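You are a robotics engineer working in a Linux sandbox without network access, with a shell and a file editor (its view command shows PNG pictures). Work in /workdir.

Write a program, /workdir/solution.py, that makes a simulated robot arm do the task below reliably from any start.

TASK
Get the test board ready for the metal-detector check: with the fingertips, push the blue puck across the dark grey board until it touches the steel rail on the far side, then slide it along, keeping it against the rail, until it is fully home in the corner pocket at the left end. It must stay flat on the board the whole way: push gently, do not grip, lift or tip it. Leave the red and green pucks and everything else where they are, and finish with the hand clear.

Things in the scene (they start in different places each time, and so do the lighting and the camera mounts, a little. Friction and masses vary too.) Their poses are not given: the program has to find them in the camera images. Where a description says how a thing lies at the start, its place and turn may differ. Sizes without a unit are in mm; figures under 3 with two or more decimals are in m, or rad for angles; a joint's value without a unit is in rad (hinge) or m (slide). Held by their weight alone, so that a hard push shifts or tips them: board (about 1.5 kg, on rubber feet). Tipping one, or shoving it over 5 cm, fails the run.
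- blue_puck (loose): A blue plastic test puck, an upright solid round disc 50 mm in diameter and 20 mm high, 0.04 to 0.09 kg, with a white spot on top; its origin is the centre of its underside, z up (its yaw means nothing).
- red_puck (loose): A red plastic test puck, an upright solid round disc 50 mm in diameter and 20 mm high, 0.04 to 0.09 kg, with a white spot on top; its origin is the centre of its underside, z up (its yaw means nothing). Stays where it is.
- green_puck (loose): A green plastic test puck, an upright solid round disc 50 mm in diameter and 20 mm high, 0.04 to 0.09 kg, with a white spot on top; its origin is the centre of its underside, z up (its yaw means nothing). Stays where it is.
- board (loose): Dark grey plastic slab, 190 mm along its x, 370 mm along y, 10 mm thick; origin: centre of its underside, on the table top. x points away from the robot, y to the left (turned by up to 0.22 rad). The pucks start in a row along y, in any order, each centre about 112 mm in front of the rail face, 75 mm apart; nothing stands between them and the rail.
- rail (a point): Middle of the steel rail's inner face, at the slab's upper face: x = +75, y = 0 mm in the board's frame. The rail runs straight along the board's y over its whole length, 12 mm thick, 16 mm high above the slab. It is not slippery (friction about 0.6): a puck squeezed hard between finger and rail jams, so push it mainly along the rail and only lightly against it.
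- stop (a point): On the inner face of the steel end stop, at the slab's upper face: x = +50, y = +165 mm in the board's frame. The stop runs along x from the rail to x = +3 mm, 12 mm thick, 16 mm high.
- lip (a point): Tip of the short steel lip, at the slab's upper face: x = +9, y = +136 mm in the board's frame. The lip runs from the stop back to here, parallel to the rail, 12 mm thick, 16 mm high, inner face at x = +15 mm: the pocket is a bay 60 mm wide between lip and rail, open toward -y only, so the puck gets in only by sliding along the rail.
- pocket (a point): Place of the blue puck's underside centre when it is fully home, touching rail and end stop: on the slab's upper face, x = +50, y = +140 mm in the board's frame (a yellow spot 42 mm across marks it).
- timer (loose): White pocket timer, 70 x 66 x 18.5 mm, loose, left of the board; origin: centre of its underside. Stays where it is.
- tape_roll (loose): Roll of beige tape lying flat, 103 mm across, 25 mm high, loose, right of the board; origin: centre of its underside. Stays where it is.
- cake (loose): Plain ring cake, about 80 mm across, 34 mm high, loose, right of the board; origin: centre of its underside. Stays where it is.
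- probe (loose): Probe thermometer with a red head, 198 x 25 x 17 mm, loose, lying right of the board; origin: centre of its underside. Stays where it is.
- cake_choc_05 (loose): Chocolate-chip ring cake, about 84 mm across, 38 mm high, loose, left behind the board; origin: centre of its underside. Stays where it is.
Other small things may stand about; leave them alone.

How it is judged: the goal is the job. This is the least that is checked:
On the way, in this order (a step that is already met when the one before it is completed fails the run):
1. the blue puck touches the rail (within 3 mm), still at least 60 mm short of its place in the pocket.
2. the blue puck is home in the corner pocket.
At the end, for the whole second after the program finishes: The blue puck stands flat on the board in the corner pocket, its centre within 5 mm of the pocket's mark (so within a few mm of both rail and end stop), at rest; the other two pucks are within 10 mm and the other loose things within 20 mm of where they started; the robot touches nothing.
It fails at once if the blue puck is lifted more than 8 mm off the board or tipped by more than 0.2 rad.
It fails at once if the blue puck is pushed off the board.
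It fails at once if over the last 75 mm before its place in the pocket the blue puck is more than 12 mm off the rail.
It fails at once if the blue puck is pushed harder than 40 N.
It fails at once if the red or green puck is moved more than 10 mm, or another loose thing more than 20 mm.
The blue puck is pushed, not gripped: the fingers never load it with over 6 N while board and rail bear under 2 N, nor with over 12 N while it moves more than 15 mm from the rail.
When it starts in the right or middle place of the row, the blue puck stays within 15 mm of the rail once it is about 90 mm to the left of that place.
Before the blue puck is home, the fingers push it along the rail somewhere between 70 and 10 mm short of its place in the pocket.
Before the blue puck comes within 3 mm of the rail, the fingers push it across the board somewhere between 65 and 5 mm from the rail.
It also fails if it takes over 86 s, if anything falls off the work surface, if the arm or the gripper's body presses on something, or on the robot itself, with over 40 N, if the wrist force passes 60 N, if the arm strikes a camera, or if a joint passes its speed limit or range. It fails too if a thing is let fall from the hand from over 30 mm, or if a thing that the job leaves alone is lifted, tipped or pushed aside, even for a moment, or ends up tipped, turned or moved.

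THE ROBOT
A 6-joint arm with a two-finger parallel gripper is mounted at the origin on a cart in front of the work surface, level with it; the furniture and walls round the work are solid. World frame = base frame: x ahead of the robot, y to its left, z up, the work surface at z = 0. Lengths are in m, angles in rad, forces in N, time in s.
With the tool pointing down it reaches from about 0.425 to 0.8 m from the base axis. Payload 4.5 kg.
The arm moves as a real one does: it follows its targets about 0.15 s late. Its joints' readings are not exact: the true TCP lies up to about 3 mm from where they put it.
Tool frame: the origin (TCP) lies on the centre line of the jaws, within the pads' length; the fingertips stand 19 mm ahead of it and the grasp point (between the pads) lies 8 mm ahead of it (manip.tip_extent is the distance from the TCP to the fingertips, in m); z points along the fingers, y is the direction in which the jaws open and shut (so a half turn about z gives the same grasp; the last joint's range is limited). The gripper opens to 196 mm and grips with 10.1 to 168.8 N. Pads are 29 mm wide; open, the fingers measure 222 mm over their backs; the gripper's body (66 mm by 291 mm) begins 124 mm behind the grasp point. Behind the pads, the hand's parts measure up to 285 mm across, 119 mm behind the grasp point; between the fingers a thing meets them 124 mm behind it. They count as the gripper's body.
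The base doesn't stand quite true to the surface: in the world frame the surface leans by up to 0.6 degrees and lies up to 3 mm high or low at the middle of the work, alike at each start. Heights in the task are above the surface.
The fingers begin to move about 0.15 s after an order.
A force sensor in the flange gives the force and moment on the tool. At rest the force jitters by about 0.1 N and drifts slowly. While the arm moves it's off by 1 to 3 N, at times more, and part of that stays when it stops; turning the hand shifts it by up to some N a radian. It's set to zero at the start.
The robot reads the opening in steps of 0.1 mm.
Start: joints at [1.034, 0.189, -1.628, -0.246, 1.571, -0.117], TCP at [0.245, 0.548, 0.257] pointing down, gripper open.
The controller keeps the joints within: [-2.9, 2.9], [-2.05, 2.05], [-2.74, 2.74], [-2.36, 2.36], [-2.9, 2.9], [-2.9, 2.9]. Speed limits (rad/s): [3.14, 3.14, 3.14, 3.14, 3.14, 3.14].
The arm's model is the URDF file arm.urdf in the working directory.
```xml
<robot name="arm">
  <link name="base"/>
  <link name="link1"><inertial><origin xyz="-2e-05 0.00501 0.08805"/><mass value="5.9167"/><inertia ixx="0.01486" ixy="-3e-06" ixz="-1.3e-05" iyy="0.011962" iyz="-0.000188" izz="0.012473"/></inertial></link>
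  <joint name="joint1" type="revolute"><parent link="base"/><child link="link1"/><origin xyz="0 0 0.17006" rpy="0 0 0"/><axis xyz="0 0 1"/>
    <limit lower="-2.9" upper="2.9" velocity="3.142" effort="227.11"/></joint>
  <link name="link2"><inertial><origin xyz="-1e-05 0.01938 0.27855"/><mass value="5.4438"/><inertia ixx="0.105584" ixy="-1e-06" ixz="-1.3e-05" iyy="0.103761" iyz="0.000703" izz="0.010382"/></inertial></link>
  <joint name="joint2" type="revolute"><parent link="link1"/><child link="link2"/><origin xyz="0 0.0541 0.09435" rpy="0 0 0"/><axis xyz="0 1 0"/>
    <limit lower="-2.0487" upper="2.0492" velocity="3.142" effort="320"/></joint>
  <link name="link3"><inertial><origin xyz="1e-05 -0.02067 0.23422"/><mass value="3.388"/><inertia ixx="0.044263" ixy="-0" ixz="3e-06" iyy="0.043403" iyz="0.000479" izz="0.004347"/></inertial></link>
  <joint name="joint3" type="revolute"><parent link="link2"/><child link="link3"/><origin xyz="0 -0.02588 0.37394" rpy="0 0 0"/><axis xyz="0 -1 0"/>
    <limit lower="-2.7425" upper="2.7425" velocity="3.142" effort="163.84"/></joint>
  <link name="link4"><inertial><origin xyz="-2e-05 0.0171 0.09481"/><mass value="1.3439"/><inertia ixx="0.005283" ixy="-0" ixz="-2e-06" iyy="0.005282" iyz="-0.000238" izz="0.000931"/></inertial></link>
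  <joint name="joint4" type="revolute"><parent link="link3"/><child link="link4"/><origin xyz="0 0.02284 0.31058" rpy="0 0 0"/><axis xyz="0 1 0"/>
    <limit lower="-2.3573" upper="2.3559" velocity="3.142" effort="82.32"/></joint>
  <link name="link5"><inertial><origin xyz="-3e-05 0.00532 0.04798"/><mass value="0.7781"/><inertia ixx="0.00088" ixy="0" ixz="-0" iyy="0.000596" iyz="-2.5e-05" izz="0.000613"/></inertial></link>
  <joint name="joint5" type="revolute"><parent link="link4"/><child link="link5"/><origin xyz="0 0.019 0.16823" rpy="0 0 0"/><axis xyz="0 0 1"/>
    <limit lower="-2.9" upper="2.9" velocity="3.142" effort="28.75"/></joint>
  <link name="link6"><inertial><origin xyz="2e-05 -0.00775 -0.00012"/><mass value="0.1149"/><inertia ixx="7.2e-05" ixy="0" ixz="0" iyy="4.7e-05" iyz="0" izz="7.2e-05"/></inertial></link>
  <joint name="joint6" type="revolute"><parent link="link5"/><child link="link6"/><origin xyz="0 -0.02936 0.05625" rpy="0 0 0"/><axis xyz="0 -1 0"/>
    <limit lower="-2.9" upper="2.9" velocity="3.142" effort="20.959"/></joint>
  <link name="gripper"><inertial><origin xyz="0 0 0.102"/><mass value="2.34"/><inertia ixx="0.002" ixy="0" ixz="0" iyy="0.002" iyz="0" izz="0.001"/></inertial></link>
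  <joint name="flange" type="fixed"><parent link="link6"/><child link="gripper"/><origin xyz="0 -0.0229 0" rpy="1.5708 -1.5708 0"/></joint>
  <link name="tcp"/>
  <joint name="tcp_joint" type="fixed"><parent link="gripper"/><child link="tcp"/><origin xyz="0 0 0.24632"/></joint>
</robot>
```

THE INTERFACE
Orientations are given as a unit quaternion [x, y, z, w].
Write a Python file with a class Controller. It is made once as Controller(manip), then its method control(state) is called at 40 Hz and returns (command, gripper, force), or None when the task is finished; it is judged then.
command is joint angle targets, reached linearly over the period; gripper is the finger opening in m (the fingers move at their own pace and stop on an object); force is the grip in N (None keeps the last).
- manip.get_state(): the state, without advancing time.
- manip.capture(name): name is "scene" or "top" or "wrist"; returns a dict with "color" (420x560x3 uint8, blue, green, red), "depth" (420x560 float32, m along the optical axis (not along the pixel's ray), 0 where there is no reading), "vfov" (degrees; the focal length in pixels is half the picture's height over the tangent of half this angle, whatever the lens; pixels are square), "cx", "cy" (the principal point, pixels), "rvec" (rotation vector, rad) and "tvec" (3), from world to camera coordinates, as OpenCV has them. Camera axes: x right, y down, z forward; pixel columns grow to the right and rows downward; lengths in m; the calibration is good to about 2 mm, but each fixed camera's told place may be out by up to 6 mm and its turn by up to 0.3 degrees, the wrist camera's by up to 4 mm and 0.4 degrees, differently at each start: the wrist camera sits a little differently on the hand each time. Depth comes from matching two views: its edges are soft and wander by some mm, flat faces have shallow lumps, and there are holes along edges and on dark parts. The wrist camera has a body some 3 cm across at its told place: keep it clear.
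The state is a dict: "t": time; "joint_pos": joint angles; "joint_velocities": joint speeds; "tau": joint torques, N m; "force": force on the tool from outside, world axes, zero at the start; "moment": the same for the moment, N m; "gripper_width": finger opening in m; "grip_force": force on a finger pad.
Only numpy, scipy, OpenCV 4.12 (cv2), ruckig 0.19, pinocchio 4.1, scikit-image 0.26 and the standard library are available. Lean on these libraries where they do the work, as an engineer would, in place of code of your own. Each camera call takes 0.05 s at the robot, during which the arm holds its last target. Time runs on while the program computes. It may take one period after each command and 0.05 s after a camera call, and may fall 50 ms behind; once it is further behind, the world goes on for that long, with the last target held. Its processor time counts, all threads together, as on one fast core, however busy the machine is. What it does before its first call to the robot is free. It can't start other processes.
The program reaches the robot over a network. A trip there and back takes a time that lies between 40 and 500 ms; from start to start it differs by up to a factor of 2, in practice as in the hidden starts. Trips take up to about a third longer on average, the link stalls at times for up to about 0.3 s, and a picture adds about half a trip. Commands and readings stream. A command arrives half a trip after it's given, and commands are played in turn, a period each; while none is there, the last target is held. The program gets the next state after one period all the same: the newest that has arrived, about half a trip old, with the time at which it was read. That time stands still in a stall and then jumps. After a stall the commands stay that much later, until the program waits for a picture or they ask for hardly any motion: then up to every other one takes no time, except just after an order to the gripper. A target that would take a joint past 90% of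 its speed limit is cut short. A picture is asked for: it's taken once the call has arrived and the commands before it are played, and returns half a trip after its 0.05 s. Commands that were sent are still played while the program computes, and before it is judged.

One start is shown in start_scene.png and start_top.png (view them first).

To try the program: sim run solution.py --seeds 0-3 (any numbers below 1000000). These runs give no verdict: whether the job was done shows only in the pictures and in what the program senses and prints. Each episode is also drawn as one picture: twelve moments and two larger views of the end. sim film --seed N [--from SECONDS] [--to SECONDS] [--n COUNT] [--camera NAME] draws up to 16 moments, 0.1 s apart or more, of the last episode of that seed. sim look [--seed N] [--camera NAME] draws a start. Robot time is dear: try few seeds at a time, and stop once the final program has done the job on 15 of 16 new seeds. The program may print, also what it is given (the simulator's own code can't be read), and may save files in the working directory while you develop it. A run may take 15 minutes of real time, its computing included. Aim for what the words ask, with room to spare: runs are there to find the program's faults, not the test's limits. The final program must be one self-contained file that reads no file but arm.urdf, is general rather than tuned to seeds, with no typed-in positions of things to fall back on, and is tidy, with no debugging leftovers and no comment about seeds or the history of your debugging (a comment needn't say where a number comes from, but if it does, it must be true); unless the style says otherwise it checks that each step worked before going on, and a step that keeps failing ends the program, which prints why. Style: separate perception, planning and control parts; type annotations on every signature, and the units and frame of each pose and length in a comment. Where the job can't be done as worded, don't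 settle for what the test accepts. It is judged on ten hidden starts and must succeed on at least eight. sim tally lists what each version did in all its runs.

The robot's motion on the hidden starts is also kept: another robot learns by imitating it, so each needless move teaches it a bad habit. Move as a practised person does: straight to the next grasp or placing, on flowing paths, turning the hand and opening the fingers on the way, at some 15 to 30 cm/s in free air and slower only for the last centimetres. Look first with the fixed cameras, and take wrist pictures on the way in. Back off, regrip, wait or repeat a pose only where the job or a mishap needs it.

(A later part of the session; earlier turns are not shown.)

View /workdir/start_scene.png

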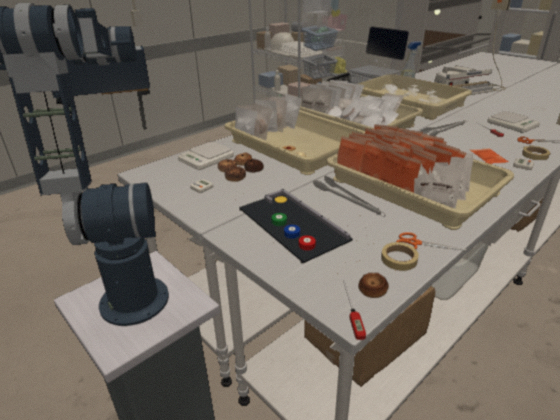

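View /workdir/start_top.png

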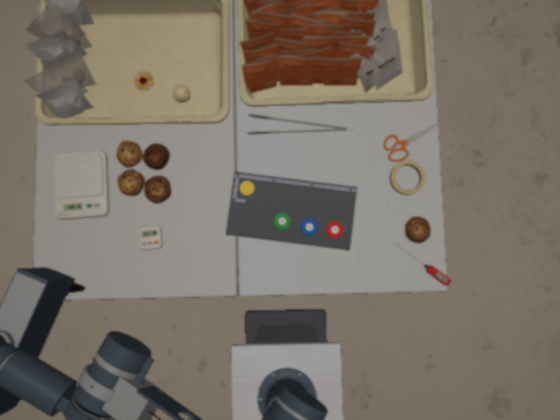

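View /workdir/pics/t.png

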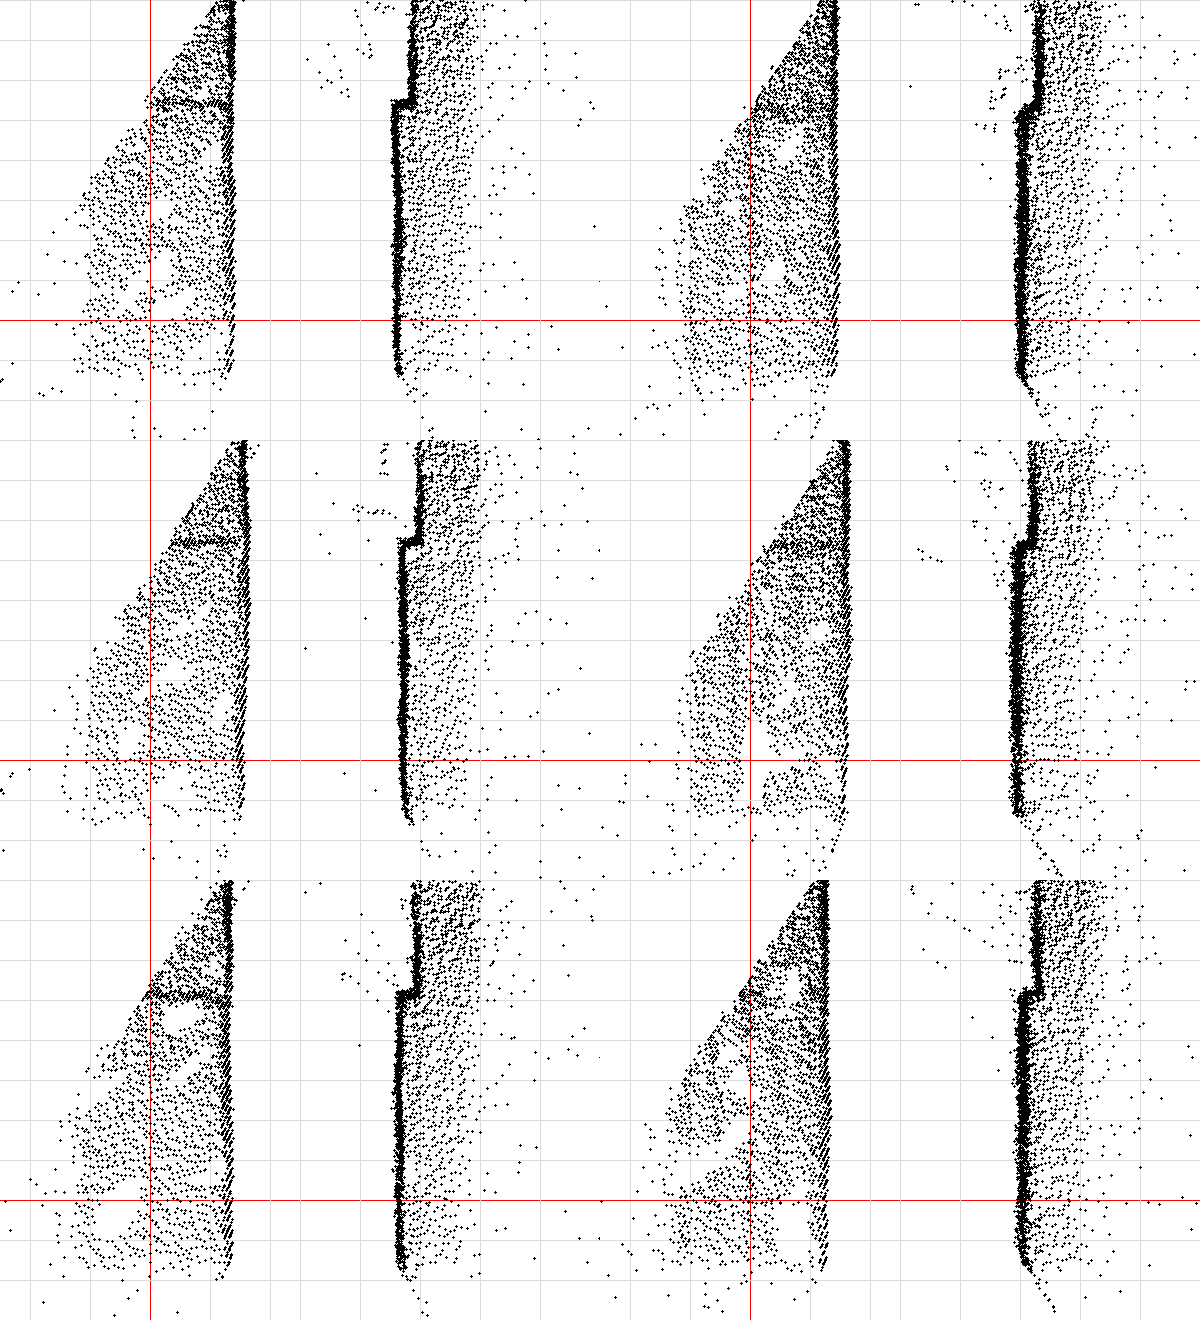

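```bash
cd /workdir; cat > dev/exp.py <<'E'
import numpy as np, pickle, time, cv2, pinocchio as pin
from scipy import ndimage as ndi
m=pin.buildModelFromUrdf('arm.urdf');D=m.createData();fid=m.getFrameId('tcp')
def fk(q):
    pin.framesForwardKinematics(m,D,q);return D.oMf[fid].copy()
def ik(p,q):
    c,s=np.cos(p[3]),np.sin(p[3]);T=pin.SE3(np.array([[c,s,0],[s,-c,0],[0,0,-1.]]),p[:3].copy());q=q.copy()
    for i in range(20):
        e=pin.log6(fk(q).actInv(T)).vector
        if abs(e).max()<1e-7:break
        q+=np.linalg.solve(pin.computeFrameJacobian(m,D,q,fid),e)
    return q
def cloud(c):
    R=cv2.Rodrigues(c['rvec'])[0];o=-R.T@c['tvec'];F=210/np.tan(np.radians(c['vfov']/2))
    v,u=np.mgrid[:420,:560];return (np.dstack([(u-c['cx'])/F,(v-c['cy'])/F,np.ones_like(u)])*c['depth'][...,None])@R+o
class Controller:
    def __init__(s, manip):
        s.m=manip;s.g=s.run();s.log=[];s.pics=[]
    def cap(s,n):
        c=s.m.capture(n);s.pics.append((n,c,s.q.copy(),s.m.get_state()));return c
    def go(s,p,T,hold=10):
        a=s.p.copy();n=int(T*40)
        for i in range(1,n+1+hold):
            u=min(i/n,1);s.p=a+(p-a)*u**3*(10-15*u+6*u*u);s.q=ik(s.p,s.q);yield
    def run(s):
        s.q=s.st['joint_pos'].copy();T=fk(s.q);s.p=np.r_[T.translation,np.arctan2(T.rotation[1,0],T.rotation[0,0])]
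        c=s.cap('top');P=cloud(c);h=cv2.cvtColor(c['color'],cv2.COLOR_BGR2HSV)
        ok=(c['depth']>0)&(P[...,2]>-.01)&(P[...,2]<.05)&(P[...,0]>.35)&(P[...,0]<.8)
        b=ok&(h[...,1]>110)&(abs(h[...,0]-109.)<10);blue=P[b].mean(0)
        l,n=ndi.label(ndi.binary_opening(ndi.binary_fill_holes((h[...,2]<90)|(h[...,1]>110)),iterations=2))
        k=(l==np.median(l[b]))&ok
        (cx,cy),(w,hh),a=cv2.minAreaRect(P[k][:,:2].astype(np.float32));yaw=(np.radians(a)+np.pi/4)%(np.pi/2)-np.pi/4
        print(blue,cx,cy,w,hh,yaw);ex=np.array([np.cos(yaw),np.sin(yaw)]);ey=np.array([-ex[1],ex[0]])
        b0=blue[:2]-ex*.052
        yield from s.go(np.r_[b0,.15,yaw],3.5);s.cap('wrist')
        yield from s.go(np.r_[b0,.08,yaw],1);c=s.cap('wrist')
        P=cloud(c);h=cv2.cvtColor(c['color'],cv2.COLOR_BGR2HSV);b=(c['depth']>0)&(h[...,1]>110)&(abs(h[...,0]-109.)<10)
        b2=np.median(P[b],0);print(b2);z=b2[2]-.02+.008+.019
        b0=b2[:2]-ex*.052
        yield from s.go(np.r_[b0,z,yaw],1);s.cap('wrist')
        d=.05-(blue[:2]-[cx,cy])@ex
        yield from s.go(np.r_[b2[:2]+ex*(d-.0395-.008),z,yaw],2);s.cap('wrist')
        for i in range(10):yield
        f0=s.st['force'].copy()
        for i in range(320):
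            s.p[:2]+=ex*.002/40;s.q=ik(s.p,s.q);yield
            if (f0-s.st['force'])[:2]@ex>5:break
        for i in range(20):yield
        s.cap('wrist')
        pc=s.p[:2]+ex*.0385
        yield from s.go(s.p-np.r_[ex*.006,0,0],.5,0)
        for i in range(1,81):
            u=i/80;a=yaw+np.radians(75)*u**3*(10-15*u+6*u*u);s.p=np.r_[pc-.0445*np.array([np.cos(a),np.sin(a)]),z,a];s.q=ik(s.p,s.q);yield
        for i in range(10):yield
        s.cap('wrist')
        d=.14-(pc-[cx,cy])@ey
        yield from s.go(s.p+np.r_[ey*(d-.008),0,0],4);s.cap('wrist')
        for i in range(10):yield
        f0=s.st['force'].copy()
        for i in range(500):
            s.p[:2]+=ey*.002/40;s.q=ik(s.p,s.q);yield
            if (f0-s.st['force'])[:2]@ey>5:break
        for i in range(20):yield
        s.cap('wrist')
        yield from s.go(s.p-np.r_[ey*.008,0,0],.5,0)
        yield from s.go(s.p+[0,0,.08,0],1);s.cap('wrist')
        pickle.dump((s.log,s.pics,yaw),open('data/e_%d.pkl'%time.time_ns(),'wb'))
    def control(s, st):
        s.st=st
        try: next(s.g)
        except StopIteration: return None
        s.log.append((st,s.p.copy()))
        return s.q,0.0,10.1
E
sim run dev/exp.py --seeds 1-1; ls pics
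```

```text
seed 1: ran (35.84 s)
  peaks (forces smoothed over 0.04 s; joint_speed as a share of its limit): {'wrist_N': 17.18, 'joint_speed': 0.4}
  printed:
    [0.5607356  0.13121565 0.02531608] 0.596722424030304 0.11962725222110748 0.17557159066200256 0.36789190769195557 0.20186612924464986
    [0.56746884 0.12571509 0.03566647]
seed 1 drawn, picture: /workdir/pics/film_5_1.png
1 run
film_5_1.png
look_1.png
t.png
```

```bash
cd /workdir; cat > dev/d.py <<'E'
import pickle,glob,cv2,numpy as np,sys
sys.path.insert(0,'dev');from exp import *
np.set_printoptions(precision=2,suppress=True,linewidth=170)
log,pics,yaw=pickle.load(open(sorted(glob.glob('data/e_*.pkl'))[-1],'rb'))
ims=[p[1]['color'] for p in pics]
cv2.imwrite('pics/t.png',np.vstack([np.hstack(ims[i:i+3]) for i in(0,3,6)]))
R=np.array([[np.cos(yaw),np.sin(yaw),0],[-np.sin(yaw),np.cos(yaw),0],[0,0,1]])
for i,(st,p) in enumerate(log):
    if i%8==0 and i>200: print(i,round(st['t'],2),R@p[:3]*1000,R@(fk(st['joint_pos']).translation-p[:3])*1000,R@st['force'],st['gripper_width'],round(st['grip_force'],1))
print([ (round(st['t'],2),st['gripper_width']) for st,p in log[:140:10]])
E
python dev/d.py
```

View /workdir/pics/t.png

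View /workdir/pics/film_5_1.png

```text
208 6.47 [524.09  15.59  77.05] [-0.38  0.53  3.01] [-5.07  1.    0.21] 0.0005149999999999999 0.0
216 6.67 [525.64  13.69  66.51] [-1.94  2.43 13.56] [-4.97  0.82  0.62] 0.0005149999999999999 0.0
224 6.88 [527.64  11.24  52.94] [-3.76  4.7  26.21] [-4.39  0.99  0.7 ] 0.0005149999999999999 0.0
232 7.08 [528.93   9.66  44.18] [-4.05  5.06 28.19] [-4.9   0.44  0.86] 0.0005149999999999999 0.0
240 7.25 [529.15   9.39  42.67] [-2.77  3.38 18.73] [-5.08  0.6  -0.  ] 0.0005149999999999999 0.0
248 7.49 [529.15   9.39  42.67] [-0.84  0.85  4.61] [-4.43  0.73  0.3 ] 0.0005149999999999999 0.0
256 8.18 [529.66   9.39  42.67] [-0.48  0.01  0.05] [-3.88  0.41  1.01] 0.0005149999999999999 0.0
264 8.37 [533.42   9.39  42.67] [-4.27  0.01 -0.01] [-4.12  0.22  1.02] 0.0005149999999999999 0.0
272 8.55 [542.     9.39  42.67] [-12.95   0.01  -0.24] [-4.4   0.49  0.96] 0.0005149999999999999 0.0
280 8.77 [555.04   9.39  42.67] [-22.73  -0.37  -0.1 ] [-4.37  0.76  0.07] 0.0005149999999999999 0.0
288 8.96 [570.82   9.39  42.67] [-31.74  -0.37  -0.02] [-5.61  0.89 -0.59] 0.0005149999999999999 0.0
296 9.17 [586.92   9.39  42.67] [-37.4   -0.1   -0.04] [-5.5   0.19 -0.03] 0.0005149999999999999 0.1
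304 9.35 [600.85   9.39  42.67] [-38.84  -0.06  -0.03] [-5.27  0.28  0.07] 0.0005149999999999999 0.1
312 9.57 [610.64   9.39  42.67] [-30.58   0.    -0.01] [-4.33  1.19  0.6 ] 0.0005149999999999999 0.1
320 9.78 [615.54   9.39  42.67] [-20.49  -0.02  -0.01] [-5.76  0.33  0.22] 0.0005149999999999999 0.1
328 9.95 [616.58   9.39  42.67] [-11.12   0.02  -0.01] [-4.6   0.07 -0.59] 0.0005149999999999999 0.1
336 10.17 [616.58   9.39  42.67] [-3.12 -0.01 -0.01] [-4.19  0.35  0.61] 0.0005149999999999999 0.1
344 10.83 [616.58   9.39  42.67] [ 0.03 -0.02  0.05] [-4.41  0.22 -0.15] 0.0005149999999999999 0.1
352 11.03 [616.73   9.39  42.67] [-0.14  0.    0.01] [-4.35  0.57  0.13] 0.0005149999999999999 0.1
360 11.19 [617.13   9.39  42.67] [-0.58 -0.01 -0.  ] [-4.42  0.56  0.05] 0.0005149999999999999 0.1
368 11.41 [617.53   9.39  42.67] [-0.91 -0.02  0.02] [-4.38  0.37 -0.21] 0.0005149999999999999 0.1
376 11.64 [617.93   9.39  42.67] [-0.91 -0.07  0.06] [-4.39  0.2   0.12] 0.0005149999999999999 0.1
384 11.84 [618.33   9.39  42.67] [-1.    0.04 -0.03] [-5.01 -0.29  0.13] 0.0005149999999999999 0.1
392 12.03 [618.73   9.39  42.67] [-1.    0.05 -0.  ] [-4.64 -0.28 -0.11] 0.0005149999999999999 0.1
400 12.22 [619.13   9.39  42.67] [-0.98  0.01  0.01] [-4.82 -0.01  0.31] 0.0005149999999999999 0.1
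408 12.45 [619.53   9.39  42.67] [-0.94 -0.01  0.03] [-4.98 -0.06  0.61] 0.0005149999999999999 0.1
416 12.64 [619.93   9.39  42.67] [-0.97  0.03 -0.  ] [-5.17  0.55  0.76] 0.0005149999999999999 0.1
424 12.85 [620.33   9.39  42.67] [-0.98  0.02 -0.01] [-4.87  0.73  0.73] 0.0005149999999999999 0.1
432 13.04 [620.73   9.39  42.67] [-0.96  0.    0.01] [-4.96  0.35  0.62] 0.0005149999999999999 0.1
440 13.24 [621.13   9.39  42.67] [-0.99 -0.03 -0.02] [-5.04  0.24  0.54] 0.0005149999999999999 0.1
448 13.44 [621.53   9.39  42.67] [-0.96 -0.01  0.  ] [-4.95  0.37  0.52] 0.0005149999999999999 0.1
456 13.57 [621.93   9.39  42.67] [-1.12  0.01 -0.03] [-4.88  0.49  0.52] 0.0005149999999999999 0.1
464 13.78 [622.33   9.39  42.67] [-1.1   0.    0.01] [-4.5   0.74 -0.04] 0.0005149999999999999 0.1
472 14.03 [622.73   9.39  42.67] [-1.02  0.   -0.02] [-4.72  0.93 -0.17] 0.0005149999999999999 0.1
480 14.24 [623.13   9.39  42.67] [-0.99  0.    0.  ] [-4.52  0.97  0.12] 0.0005149999999999999 0.1
488 14.42 [623.53   9.39  42.67] [-0.99 -0.02  0.02] [-5.24  0.72 -0.27] 0.0005149999999999999 0.1
496 14.62 [623.93   9.39  42.67] [-1.03 -0.02 -0.03] [-4.86  0.9  -0.28] 0.0005149999999999999 0.1
504 14.8 [624.33   9.39  42.67] [-1.05 -0.03  0.01] [-4.96  0.82 -0.09] 0.0005149999999999999 0.1
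512 15.03 [624.73   9.39  42.67] [-0.99 -0.02 -0.04] [-5.04  0.55  0.12] 0.0005149999999999999 0.1
520 15.25 [625.13   9.39  42.67] [-0.96 -0.05 -0.01] [-5.    0.51 -0.34] 0.0005149999999999999 0.1
528 15.42 [625.53   9.39  42.67] [-1.05  0.02 -0.02] [-4.86  0.22 -0.01] 0.0005149999999999999 0.1
536 15.61 [625.93   9.39  42.67] [-1.09  0.01 -0.04] [-5.03  0.24 -0.28] 0.0005149999999999999 0.1
544 15.82 [626.33   9.39  42.67] [-1.    0.    0.05] [-5.27  0.7  -0.49] 0.0005149999999999999 0.1
552 16.05 [626.73   9.39  42.67] [-1.01  0.   -0.04] [-5.72  0.51 -0.04] 0.0005149999999999999 0.1
560 16.18 [627.13   9.39  42.67] [-1.09  0.02  0.  ] [-5.66  0.42  0.04] 0.0005149999999999999 0.1
568 16.43 [627.53   9.39  42.67] [-1.04  0.   -0.03] [-5.46 -0.07  0.04] 0.0005149999999999999 0.1
576 16.62 [627.93   9.39  42.67] [-1.03  0.03  0.02] [-5.33  0.73  0.37] 0.0005149999999999999 0.1
584 16.81 [628.33   9.39  42.67] [-1.06  0.03 -0.01] [-5.65  0.49  0.36] 0.0005149999999999999 0.1
592 17.05 [628.73   9.39  42.67] [-0.98  0.01 -0.01] [-5.41  0.37  0.45] 0.0005149999999999999 0.1
600 17.24 [629.13   9.39  42.67] [-0.99  0.01  0.02] [-5.21  0.81  0.16] 0.0005149999999999999 0.1
608 17.44 [629.53   9.39  42.67] [-0.99  0.03 -0.02] [-5.07  0.53  0.16] 0.0005149999999999999 0.1
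616 17.6 [629.93   9.39  42.67] [-1.08 -0.03 -0.01] [-4.89  0.51  0.34] 0.0005149999999999999 0.1
624 17.84 [630.33   9.39  42.67] [-1.01  0.04 -0.02] [-4.88  1.19  0.28] 0.0005149999999999999 0.1
632 18.04 [630.73   9.39  42.67] [-1.02  0.01 -0.02] [-5.17  0.97  0.1 ] 0.0005149999999999999 0.1
640 18.22 [631.13   9.39  42.67] [-1.02  0.01  0.04] [-5.06  0.35  0.62] 0.0005149999999999999 0.1
648 18.41 [631.53   9.39  42.67] [-1.05 -0.01  0.03] [-5.13  0.1   0.54] 0.0005149999999999999 0.1
656 18.64 [631.93   9.39  42.67] [-1.09 -0.03 -0.04] [-7.36  0.07  2.06] 0.0005149999999999999 1.3
664 18.84 [632.13   9.39  42.67] [-1.12  0.   -0.19] [-11.44   0.27   4.75] 0.0005149999999999999 3.3
672 19.05 [632.13   9.39  42.67] [-0.97  0.   -0.26] [-15.21   0.15   7.96] 0.0005149999999999999 5.3
680 19.19 [632.13   9.39  42.67] [-0.86 -0.05 -0.29] [-17.89   0.1   10.35] 0.0005149999999999999 6.5
688 19.92 [630.23   9.39  42.67] [ 1.19 -0.05 -0.28] [-16.23  -0.1    9.18] 0.0005149999999999999 5.8
696 20.14 [626.48   9.39  42.67] [ 4.91 -0.06 -0.31] [-16.41  -0.17   9.06] 0.0005149999999999999 5.8
704 20.33 [626.13   9.32  42.67] [ 5.03  0.01 -0.44] [-9.05 -0.63  4.97] 0.0005149999999999999 2.5
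712 20.52 [626.16   7.84  42.67] [ 1.69  1.84 -0.78] [-4.02  0.29  0.44] 0.0005149999999999999 0.0
720 20.75 [626.54   3.37  42.67] [-0.36  6.22 -0.25] [-4.59 -0.34  0.54] 0.0005149999999999999 0.0
728 20.93 [628.23  -4.1   42.67] [-2.07 12.97 -0.07] [-4.32  0.49  0.11] 0.0005149999999999999 0.0
736 21.15 [632.3  -13.21  42.67] [-6.09 18.57 -0.03] [-3.39  0.44 -1.05] 0.0005149999999999999 0.0
744 21.35 [638.89 -21.8   42.67] [-11.35  20.79   0.91] [-3.81  0.25 -0.09] 0.0005149999999999999 0.0
752 21.52 [646.63 -28.09  42.67] [-16.53  19.64   1.07] [-2.47 -0.01  0.1 ] 0.0005149999999999999 0.0
760 21.75 [653.42 -31.65  42.67] [-17.16  13.14   1.1 ] [-1.22 -0.59  0.15] 0.0005149999999999999 0.0
768 21.92 [657.63 -33.17  42.67] [-15.26   8.46   1.11] [-1.25  0.15  0.23] 0.0005149999999999999 0.0
776 22.12 [659.05 -33.58  42.67] [-8.95  3.57  1.11] [ 0.88  0.42 -0.79] 0.0005149999999999999 0.0
784 22.34 [659.12 -33.6   42.67] [-3.08  0.94  1.13] [1.14 1.31 0.27] 0.0005149999999999999 0.0
792 23.02 [659.12 -33.6   42.67] [-0.03  0.03  0.01] [1.62 1.82 0.51] 0.0005149999999999999 0.0
800 23.18 [659.12 -33.33  42.67] [ 0.   -0.26  0.02] [1.78 1.94 0.44] 0.0005149999999999999 0.0
808 23.42 [659.12 -32.16  42.67] [-0.01 -1.42 -0.01] [1.87 1.85 0.62] 0.0005149999999999999 0.0
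816 23.62 [659.12 -29.62  42.67] [-0.02 -3.94 -0.01] [1.81 1.86 0.67] 0.0005149999999999999 0.0
824 23.82 [659.12 -25.43  42.67] [ 0.03 -7.65 -0.01] [1.87 1.18 0.67] 0.0005149999999999999 0.0
832 24.0 [659.12 -19.52  42.67] [  0.11 -11.46  -0.02] [ 1.94  1.74 -0.02] 0.0005149999999999999 0.0
840 24.22 [659.12 -11.97  42.67] [  0.18 -15.11  -0.1 ] [1.77 1.09 0.36] 0.0005149999999999999 0.1
848 24.38 [659.12  -2.97  42.67] [ -0.21 -19.67  -0.59] [ 1.7   1.16 -0.24] 0.0005149999999999999 0.1
856 24.61 [659.12   7.17  42.67] [ -0.24 -22.26  -0.55] [ 2.11  1.1  -0.08] 0.0005149999999999999 0.1
864 24.82 [659.12  18.07  42.67] [ -0.07 -25.29  -0.19] [ 1.72  0.59 -0.51] 0.0005149999999999999 0.1
872 24.98 [659.12  29.3   42.67] [ -0.04 -29.06  -0.07] [ 1.66  0.21 -0.82] 0.0005149999999999999 0.1
880 25.18 [659.12  40.42  42.67] [ -0.11 -29.33  -0.06] [1.87 0.92 0.31] 0.0005149999999999999 0.1
888 25.42 [659.12  50.99  42.67] [ -0.08 -26.98   0.26] [1.34 0.93 0.28] 0.0005149999999999999 0.1
896 25.6 [659.12  60.61  42.67] [  0.34 -26.36   0.86] [1.83 0.83 0.14] 0.0005149999999999999 0.1
904 25.81 [659.12  68.91  42.67] [  0.18 -23.29   0.42] [1.35 1.28 0.12] 0.0005149999999999999 0.1
912 26.01 [659.12  75.66  42.67] [  0.07 -19.94   0.14] [1.68 0.53 0.38] 0.0005149999999999999 0.1
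920 26.22 [659.12  80.71  42.67] [  0.04 -15.64   0.03] [2.36 1.15 0.11] 0.0005149999999999999 0.1
928 26.38 [659.12  84.06  42.67] [  0.   -12.63   0.01] [1.51 0.8  0.33] 0.0005149999999999999 0.1
936 26.62 [659.12  85.87  42.67] [-0.01 -7.21  0.  ] [1.69 0.89 0.33] 0.0005149999999999999 0.1
944 26.8 [659.12  86.51  42.67] [ 0.   -4.22  0.  ] [1.4  0.27 0.76] 0.0005149999999999999 0.2
952 26.98 [659.12  86.57  42.67] [ 0.01 -1.79  0.01] [ 1.39  0.9  -0.1 ] 0.0005149999999999999 0.1
960 27.21 [659.12  86.57  42.67] [-0.01 -0.41  0.01] [ 1.75  0.09 -0.15] 0.0005149999999999999 0.2
968 27.93 [659.12  86.57  42.67] [ 0.02 -0.01  0.01] [1.8  0.57 0.07] 0.0005149999999999999 0.1
976 28.13 [659.12  86.87  42.67] [ 0.   -0.29 -0.01] [ 1.81  0.5  -0.15] 0.0005149999999999999 0.1
984 28.33 [659.12  87.27  42.67] [ 0.   -0.68  0.01] [ 1.93  0.33 -0.28] 0.0005149999999999999 0.1
992 28.53 [659.12  87.67  42.67] [-0.   -0.89  0.  ] [ 1.54  0.62 -0.19] 0.0005149999999999999 0.1
1000 28.74 [659.12  88.07  42.67] [ 0.   -0.88 -0.04] [ 1.68  0.79 -0.19] 0.0005149999999999999 0.2
1008 28.9 [659.12  88.47  42.67] [ 0.02 -0.97  0.01] [ 1.99  0.98 -0.3 ] 0.0005149999999999999 0.1
1016 29.12 [659.12  88.87  42.67] [-0.   -0.95  0.  ] [ 2.35  1.18 -0.32] 0.0005149999999999999 0.1
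1024 29.34 [659.12  89.27  42.67] [-0.   -0.86  0.  ] [ 1.58  0.9  -0.17] 0.0005149999999999999 0.1
1032 29.51 [659.12  89.67  42.67] [-0.01 -0.94 -0.01] [2.01 1.09 0.26] 0.0005149999999999999 0.1
1040 29.73 [659.12  90.07  42.67] [-0.04 -0.89 -0.02] [1.81 0.82 0.06] 0.0005149999999999999 0.1
1048 29.93 [659.12  90.47  42.67] [-0.01 -0.95 -0.02] [ 1.72  0.62 -0.06] 0.0005149999999999999 0.1
1056 30.12 [659.12  90.87  42.67] [ 0.03 -0.9   0.03] [1.51 0.75 0.5 ] 0.0005149999999999999 0.1
1064 30.31 [659.12  91.27  42.67] [ 0.02 -1.    0.01] [1.37 1.02 0.13] 0.0005149999999999999 0.1
1072 30.52 [659.12  91.67  42.67] [ 0.01 -1.01 -0.01] [2.03 0.16 0.22] 0.0005149999999999999 0.7
1080 30.73 [659.12  92.07  42.67] [ 0.05 -1.3   0.06] [ 1.71 -1.06  0.5 ] 0.0005149999999999999 1.4
1088 30.93 [659.12  92.47  42.67] [ 0.06 -1.62  0.02] [ 1.67 -3.37  0.96] 0.0005149999999999999 2.4
1096 31.12 [659.12  92.77  42.67] [ 0.05 -1.79  0.01] [ 1.22 -4.67  1.18] 0.0005149999999999999 3.1
1104 31.32 [659.12  92.77  42.67] [ 0.09 -1.77  0.02] [ 0.87 -5.54  1.6 ] 0.0005149999999999999 3.5
1112 31.52 [659.12  92.77  42.67] [ 0.09 -1.73  0.03] [ 0.61 -6.72  2.06] 0.0005149999999999999 3.9
1120 32.24 [659.12  91.47  42.67] [ 0.09 -0.39  0.05] [ 0.37 -6.82  1.82] 0.0005149999999999999 4.0
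1128 32.44 [659.12  86.08  42.67] [0.09 4.97 0.03] [ 0.17 -6.78  1.71] 0.0005149999999999999 4.0
1136 32.63 [659.12  84.77  42.76] [ 0.09  6.27 -0.07] [ 0.2  -6.74  1.82] 0.0005149999999999999 4.0
1144 32.84 [659.12  84.77  50.95] [-0.02  5.32 -8.58] [1.6  1.75 0.16] 0.0005149999999999999 0.0
1152 33.05 [659.12  84.77  75.22] [ -0.33   1.29 -33.3 ] [1.38 1.17 0.15] 0.0005149999999999999 0.0
1160 33.24 [659.12  84.77 103.85] [ -0.83   0.47 -56.77] [ 1.4   1.3  -0.93] 0.0005149999999999999 0.0
1168 33.42 [659.12  84.77 120.54] [  0.     0.21 -55.33] [1.75 2.06 0.65] 0.0005149999999999999 0.0
1176 33.62 [659.12  84.77 122.67] [  0.08   0.13 -32.94] [1.77 1.36 0.1 ] 0.0005149999999999999 0.0
1184 33.83 [659.12  84.77 122.67] [ 0.42  0.1  -8.38] [2.01 1.58 0.53] 0.0005149999999999999 0.0
[(0.0, 0.196524), (0.57, 0.196524), (0.79, 0.196524), (1.0, 0.161607), (1.32, 0.091464), (1.57, 0.034093), (1.82, 0.000618), (2.06, 0.0005149999999999999), (2.32, 0.0005149999999999999), (2.54, 0.0005149999999999999), (2.83, 0.0005149999999999999), (3.0, 0.0005149999999999999), (3.31, 0.0005149999999999999), (3.57, 0.0005149999999999999)]
```

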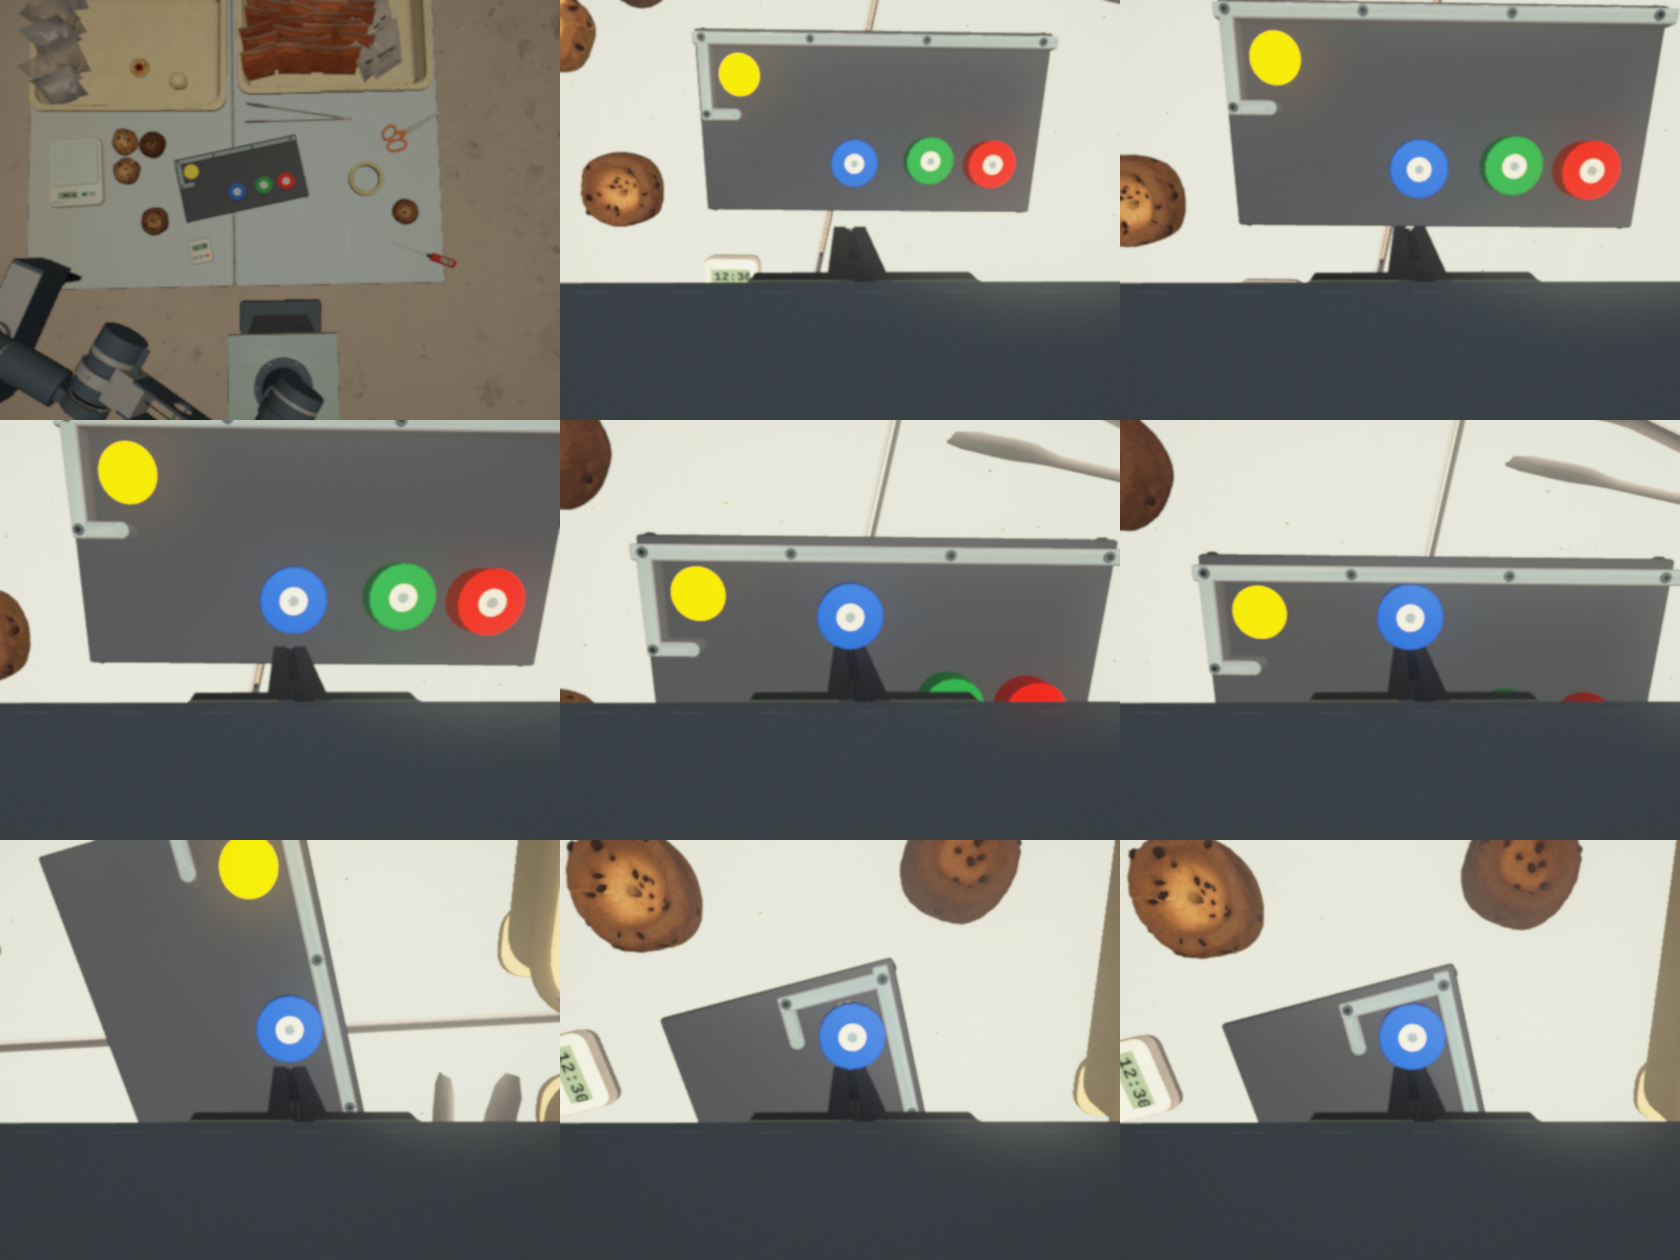

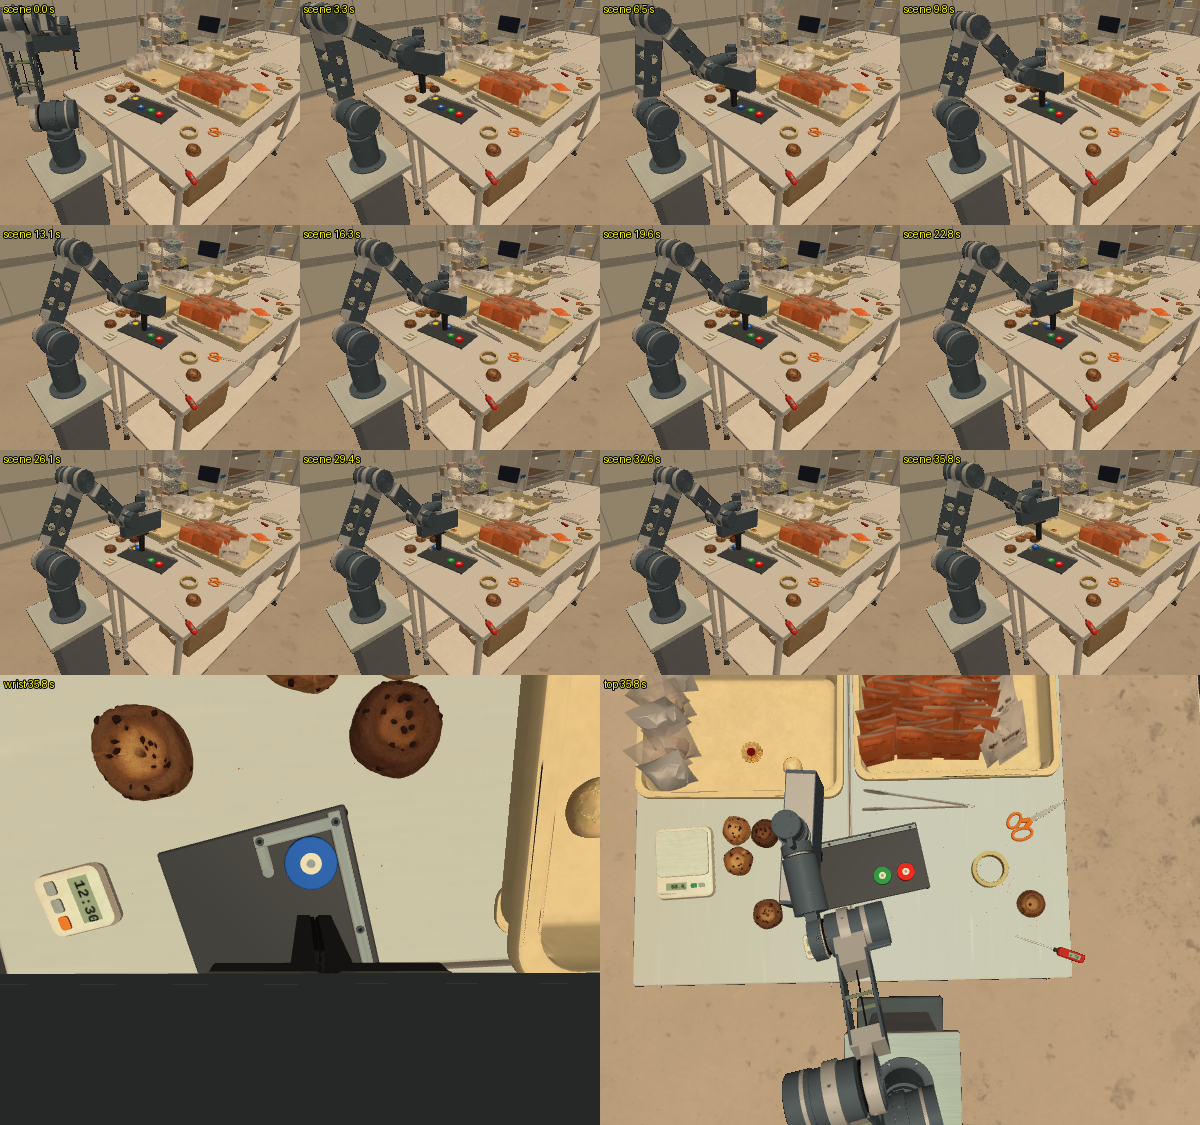

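```bash
cd /workdir; cat > dev/e.py <<'E'
import pickle,glob,cv2,numpy as np,sys
sys.path.insert(0,'dev');from exp import *
np.set_printoptions(precision=2,suppress=True,linewidth=170)
log,pics,yaw=pickle.load(open(sorted(glob.glob('data/e_*.pkl'))[-1],'rb'))
L=[(d['wrist'],d['st']['joint_pos']) for d in [pickle.load(open(f,'rb')) for f in sorted(glob.glob('data/g_*'))]]+[(p[1],p[2]) for p in pics[1:]]
pan=[]
for i,(c,q) in enumerate(L):
    T=fk(q).homogeneous;Q=((cloud(c)-T[:3,3])@T[:3,:3])*1000;ok=c['depth']>0
    R=cv2.Rodrigues(c['rvec'])[0];C=np.eye(4);C[:3,:3]=R.T;C[:3,3]=-R.T@c['tvec']
    b=Q[300:410,20:540][ok[300:410,20:540]]
    print(i,(np.linalg.inv(T)@C)[:3,3]*1000,'body',len(b),np.percentile(b[:,0],[5,50,95]),np.percentile(b[:,2],[5,50,95]),end=' ')
    if i>=4:
        f=Q[ok];f=f[(f[:,2]>-90)&(f[:,2]<25)&(abs(f[:,0])<30)&(abs(f[:,1])<25)]
        print([np.median(f[(f[:,2]>a)&(f[:,2]<a+20),0]).round(2) for a in(-90,-70,-50,-30,-10)],np.percentile(f[f[:,2]<-10,1],[5,50,95]),end='')
        if i in(4,5,7):
          for ax in(0,1):
            im=np.full((480,300,3),255,np.uint8)
            for g in range(-200,200,10):
                cv2.line(im,(int((g+25)*6),0),(int((g+25)*6),480),(220,220,220) if g else (0,0,255));cv2.line(im,(0,(g+90)*4),(300,(g+90)*4),(220,220,220)if g else (0,0,255))
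            for p in f: cv2.circle(im,(int((p[ax]+25)*6),int((p[2]+90)*4)),1,(0,0,0),-1)
            pan.append(im)
    print()
z=[cv2.resize(((pics[i][1]['color'][130:290,215:365]/255.)**.6*255).astype(np.uint8),(600,640),interpolation=cv2.INTER_CUBIC) for i in(1,5,8)]
cv2.imwrite('pics/t.png',np.vstack([np.hstack(pan),np.hstack(z)]))
E
python dev/e.py
```

View /workdir/pics/t.png

```text
0 [  78.86  -12.11 -226.12] body 56963 [31.59 32.27 32.95] [-176.29 -162.41 -140.02] 
1 [  78.86  -12.08 -226.16] body 56990 [33.96 34.61 35.28] [-178.85 -165.65 -144.37] 
2 [  78.86  -12.08 -226.14] body 56964 [30.68 31.36 32.05] [-175.32 -161.14 -138.45] 
3 [  78.86  -12.09 -226.15] body 56985 [32.49 33.17 33.85] [-177.31 -163.61 -141.74] 
4 [  78.86  -12.2  -226.13] body 56961 [32.48 33.15 33.83] [-177.27 -163.59 -141.68] [np.float64(14.93), np.float64(14.51), np.float64(14.43), np.float64(14.33), np.float64(14.28)] [-14.29  -0.66  10.28]
5 [  78.95  -12.09 -226.4 ] body 56981 [32.6  33.28 33.96] [-177.55 -163.86 -141.91] [np.float64(15.04), np.float64(14.56), np.float64(14.58), np.float64(14.52), np.float64(14.54)] [-14.66  -0.75  10.49]
6 [  78.9   -12.11 -226.26] body 56961 [32.53 33.21 33.89] [-177.41 -163.71 -141.8 ] [np.float64(14.98), np.float64(14.57), np.float64(14.57), np.float64(14.56), np.float64(14.55)] [-14.73  -0.66  10.53]
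7 [  78.83  -12.1  -226.08] body 56982 [32.46 33.12 33.8 ] [-177.25 -163.56 -141.63] [np.float64(14.94), np.float64(14.49), np.float64(14.45), np.float64(14.46), np.float64(22.11)] [-14.54  -0.57  10.77]
8 [  78.51  -12.14 -225.7 ] body 56973 [32.03 32.71 33.4 ] [-176.92 -163.21 -141.31] [np.float64(14.32), np.float64(13.89), np.float64(13.8), np.float64(13.61), np.float64(21.6)] [-14.53  -0.4   10.85]
9 [  78.88  -12.18 -226.35] body 56971 [32.5  33.17 33.85] [-177.53 -163.81 -141.92] [np.float64(14.86), np.float64(14.46), np.float64(14.5), np.float64(14.4), np.float64(23.23)] [-14.73  -0.57  10.75]
10 [  78.86  -12.09 -226.1 ] body 56970 [32.49 33.16 33.85] [-177.26 -163.56 -141.67] [np.float64(14.88), np.float64(14.54), np.float64(14.57), np.float64(14.45), np.float64(21.75)] [-14.6   -0.61  10.56]
11 [  78.02  -11.7  -225.83] body 56944 [31.44 32.1  32.79] [-177.16 -163.45 -141.56] [np.float64(13.52), np.float64(13.07), np.float64(12.93), np.float64(12.82), np.float64(21.49)] [-14.25  -0.24  11.03]
12 [  78.9   -12.16 -225.73] body 56980 [32.51 33.19 33.86] [-176.89 -163.18 -141.32] [np.float64(15.02), np.float64(14.51), np.float64(14.47), np.float64(14.26), np.float64(14.34)] [-14.71  -0.73  10.39]
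```

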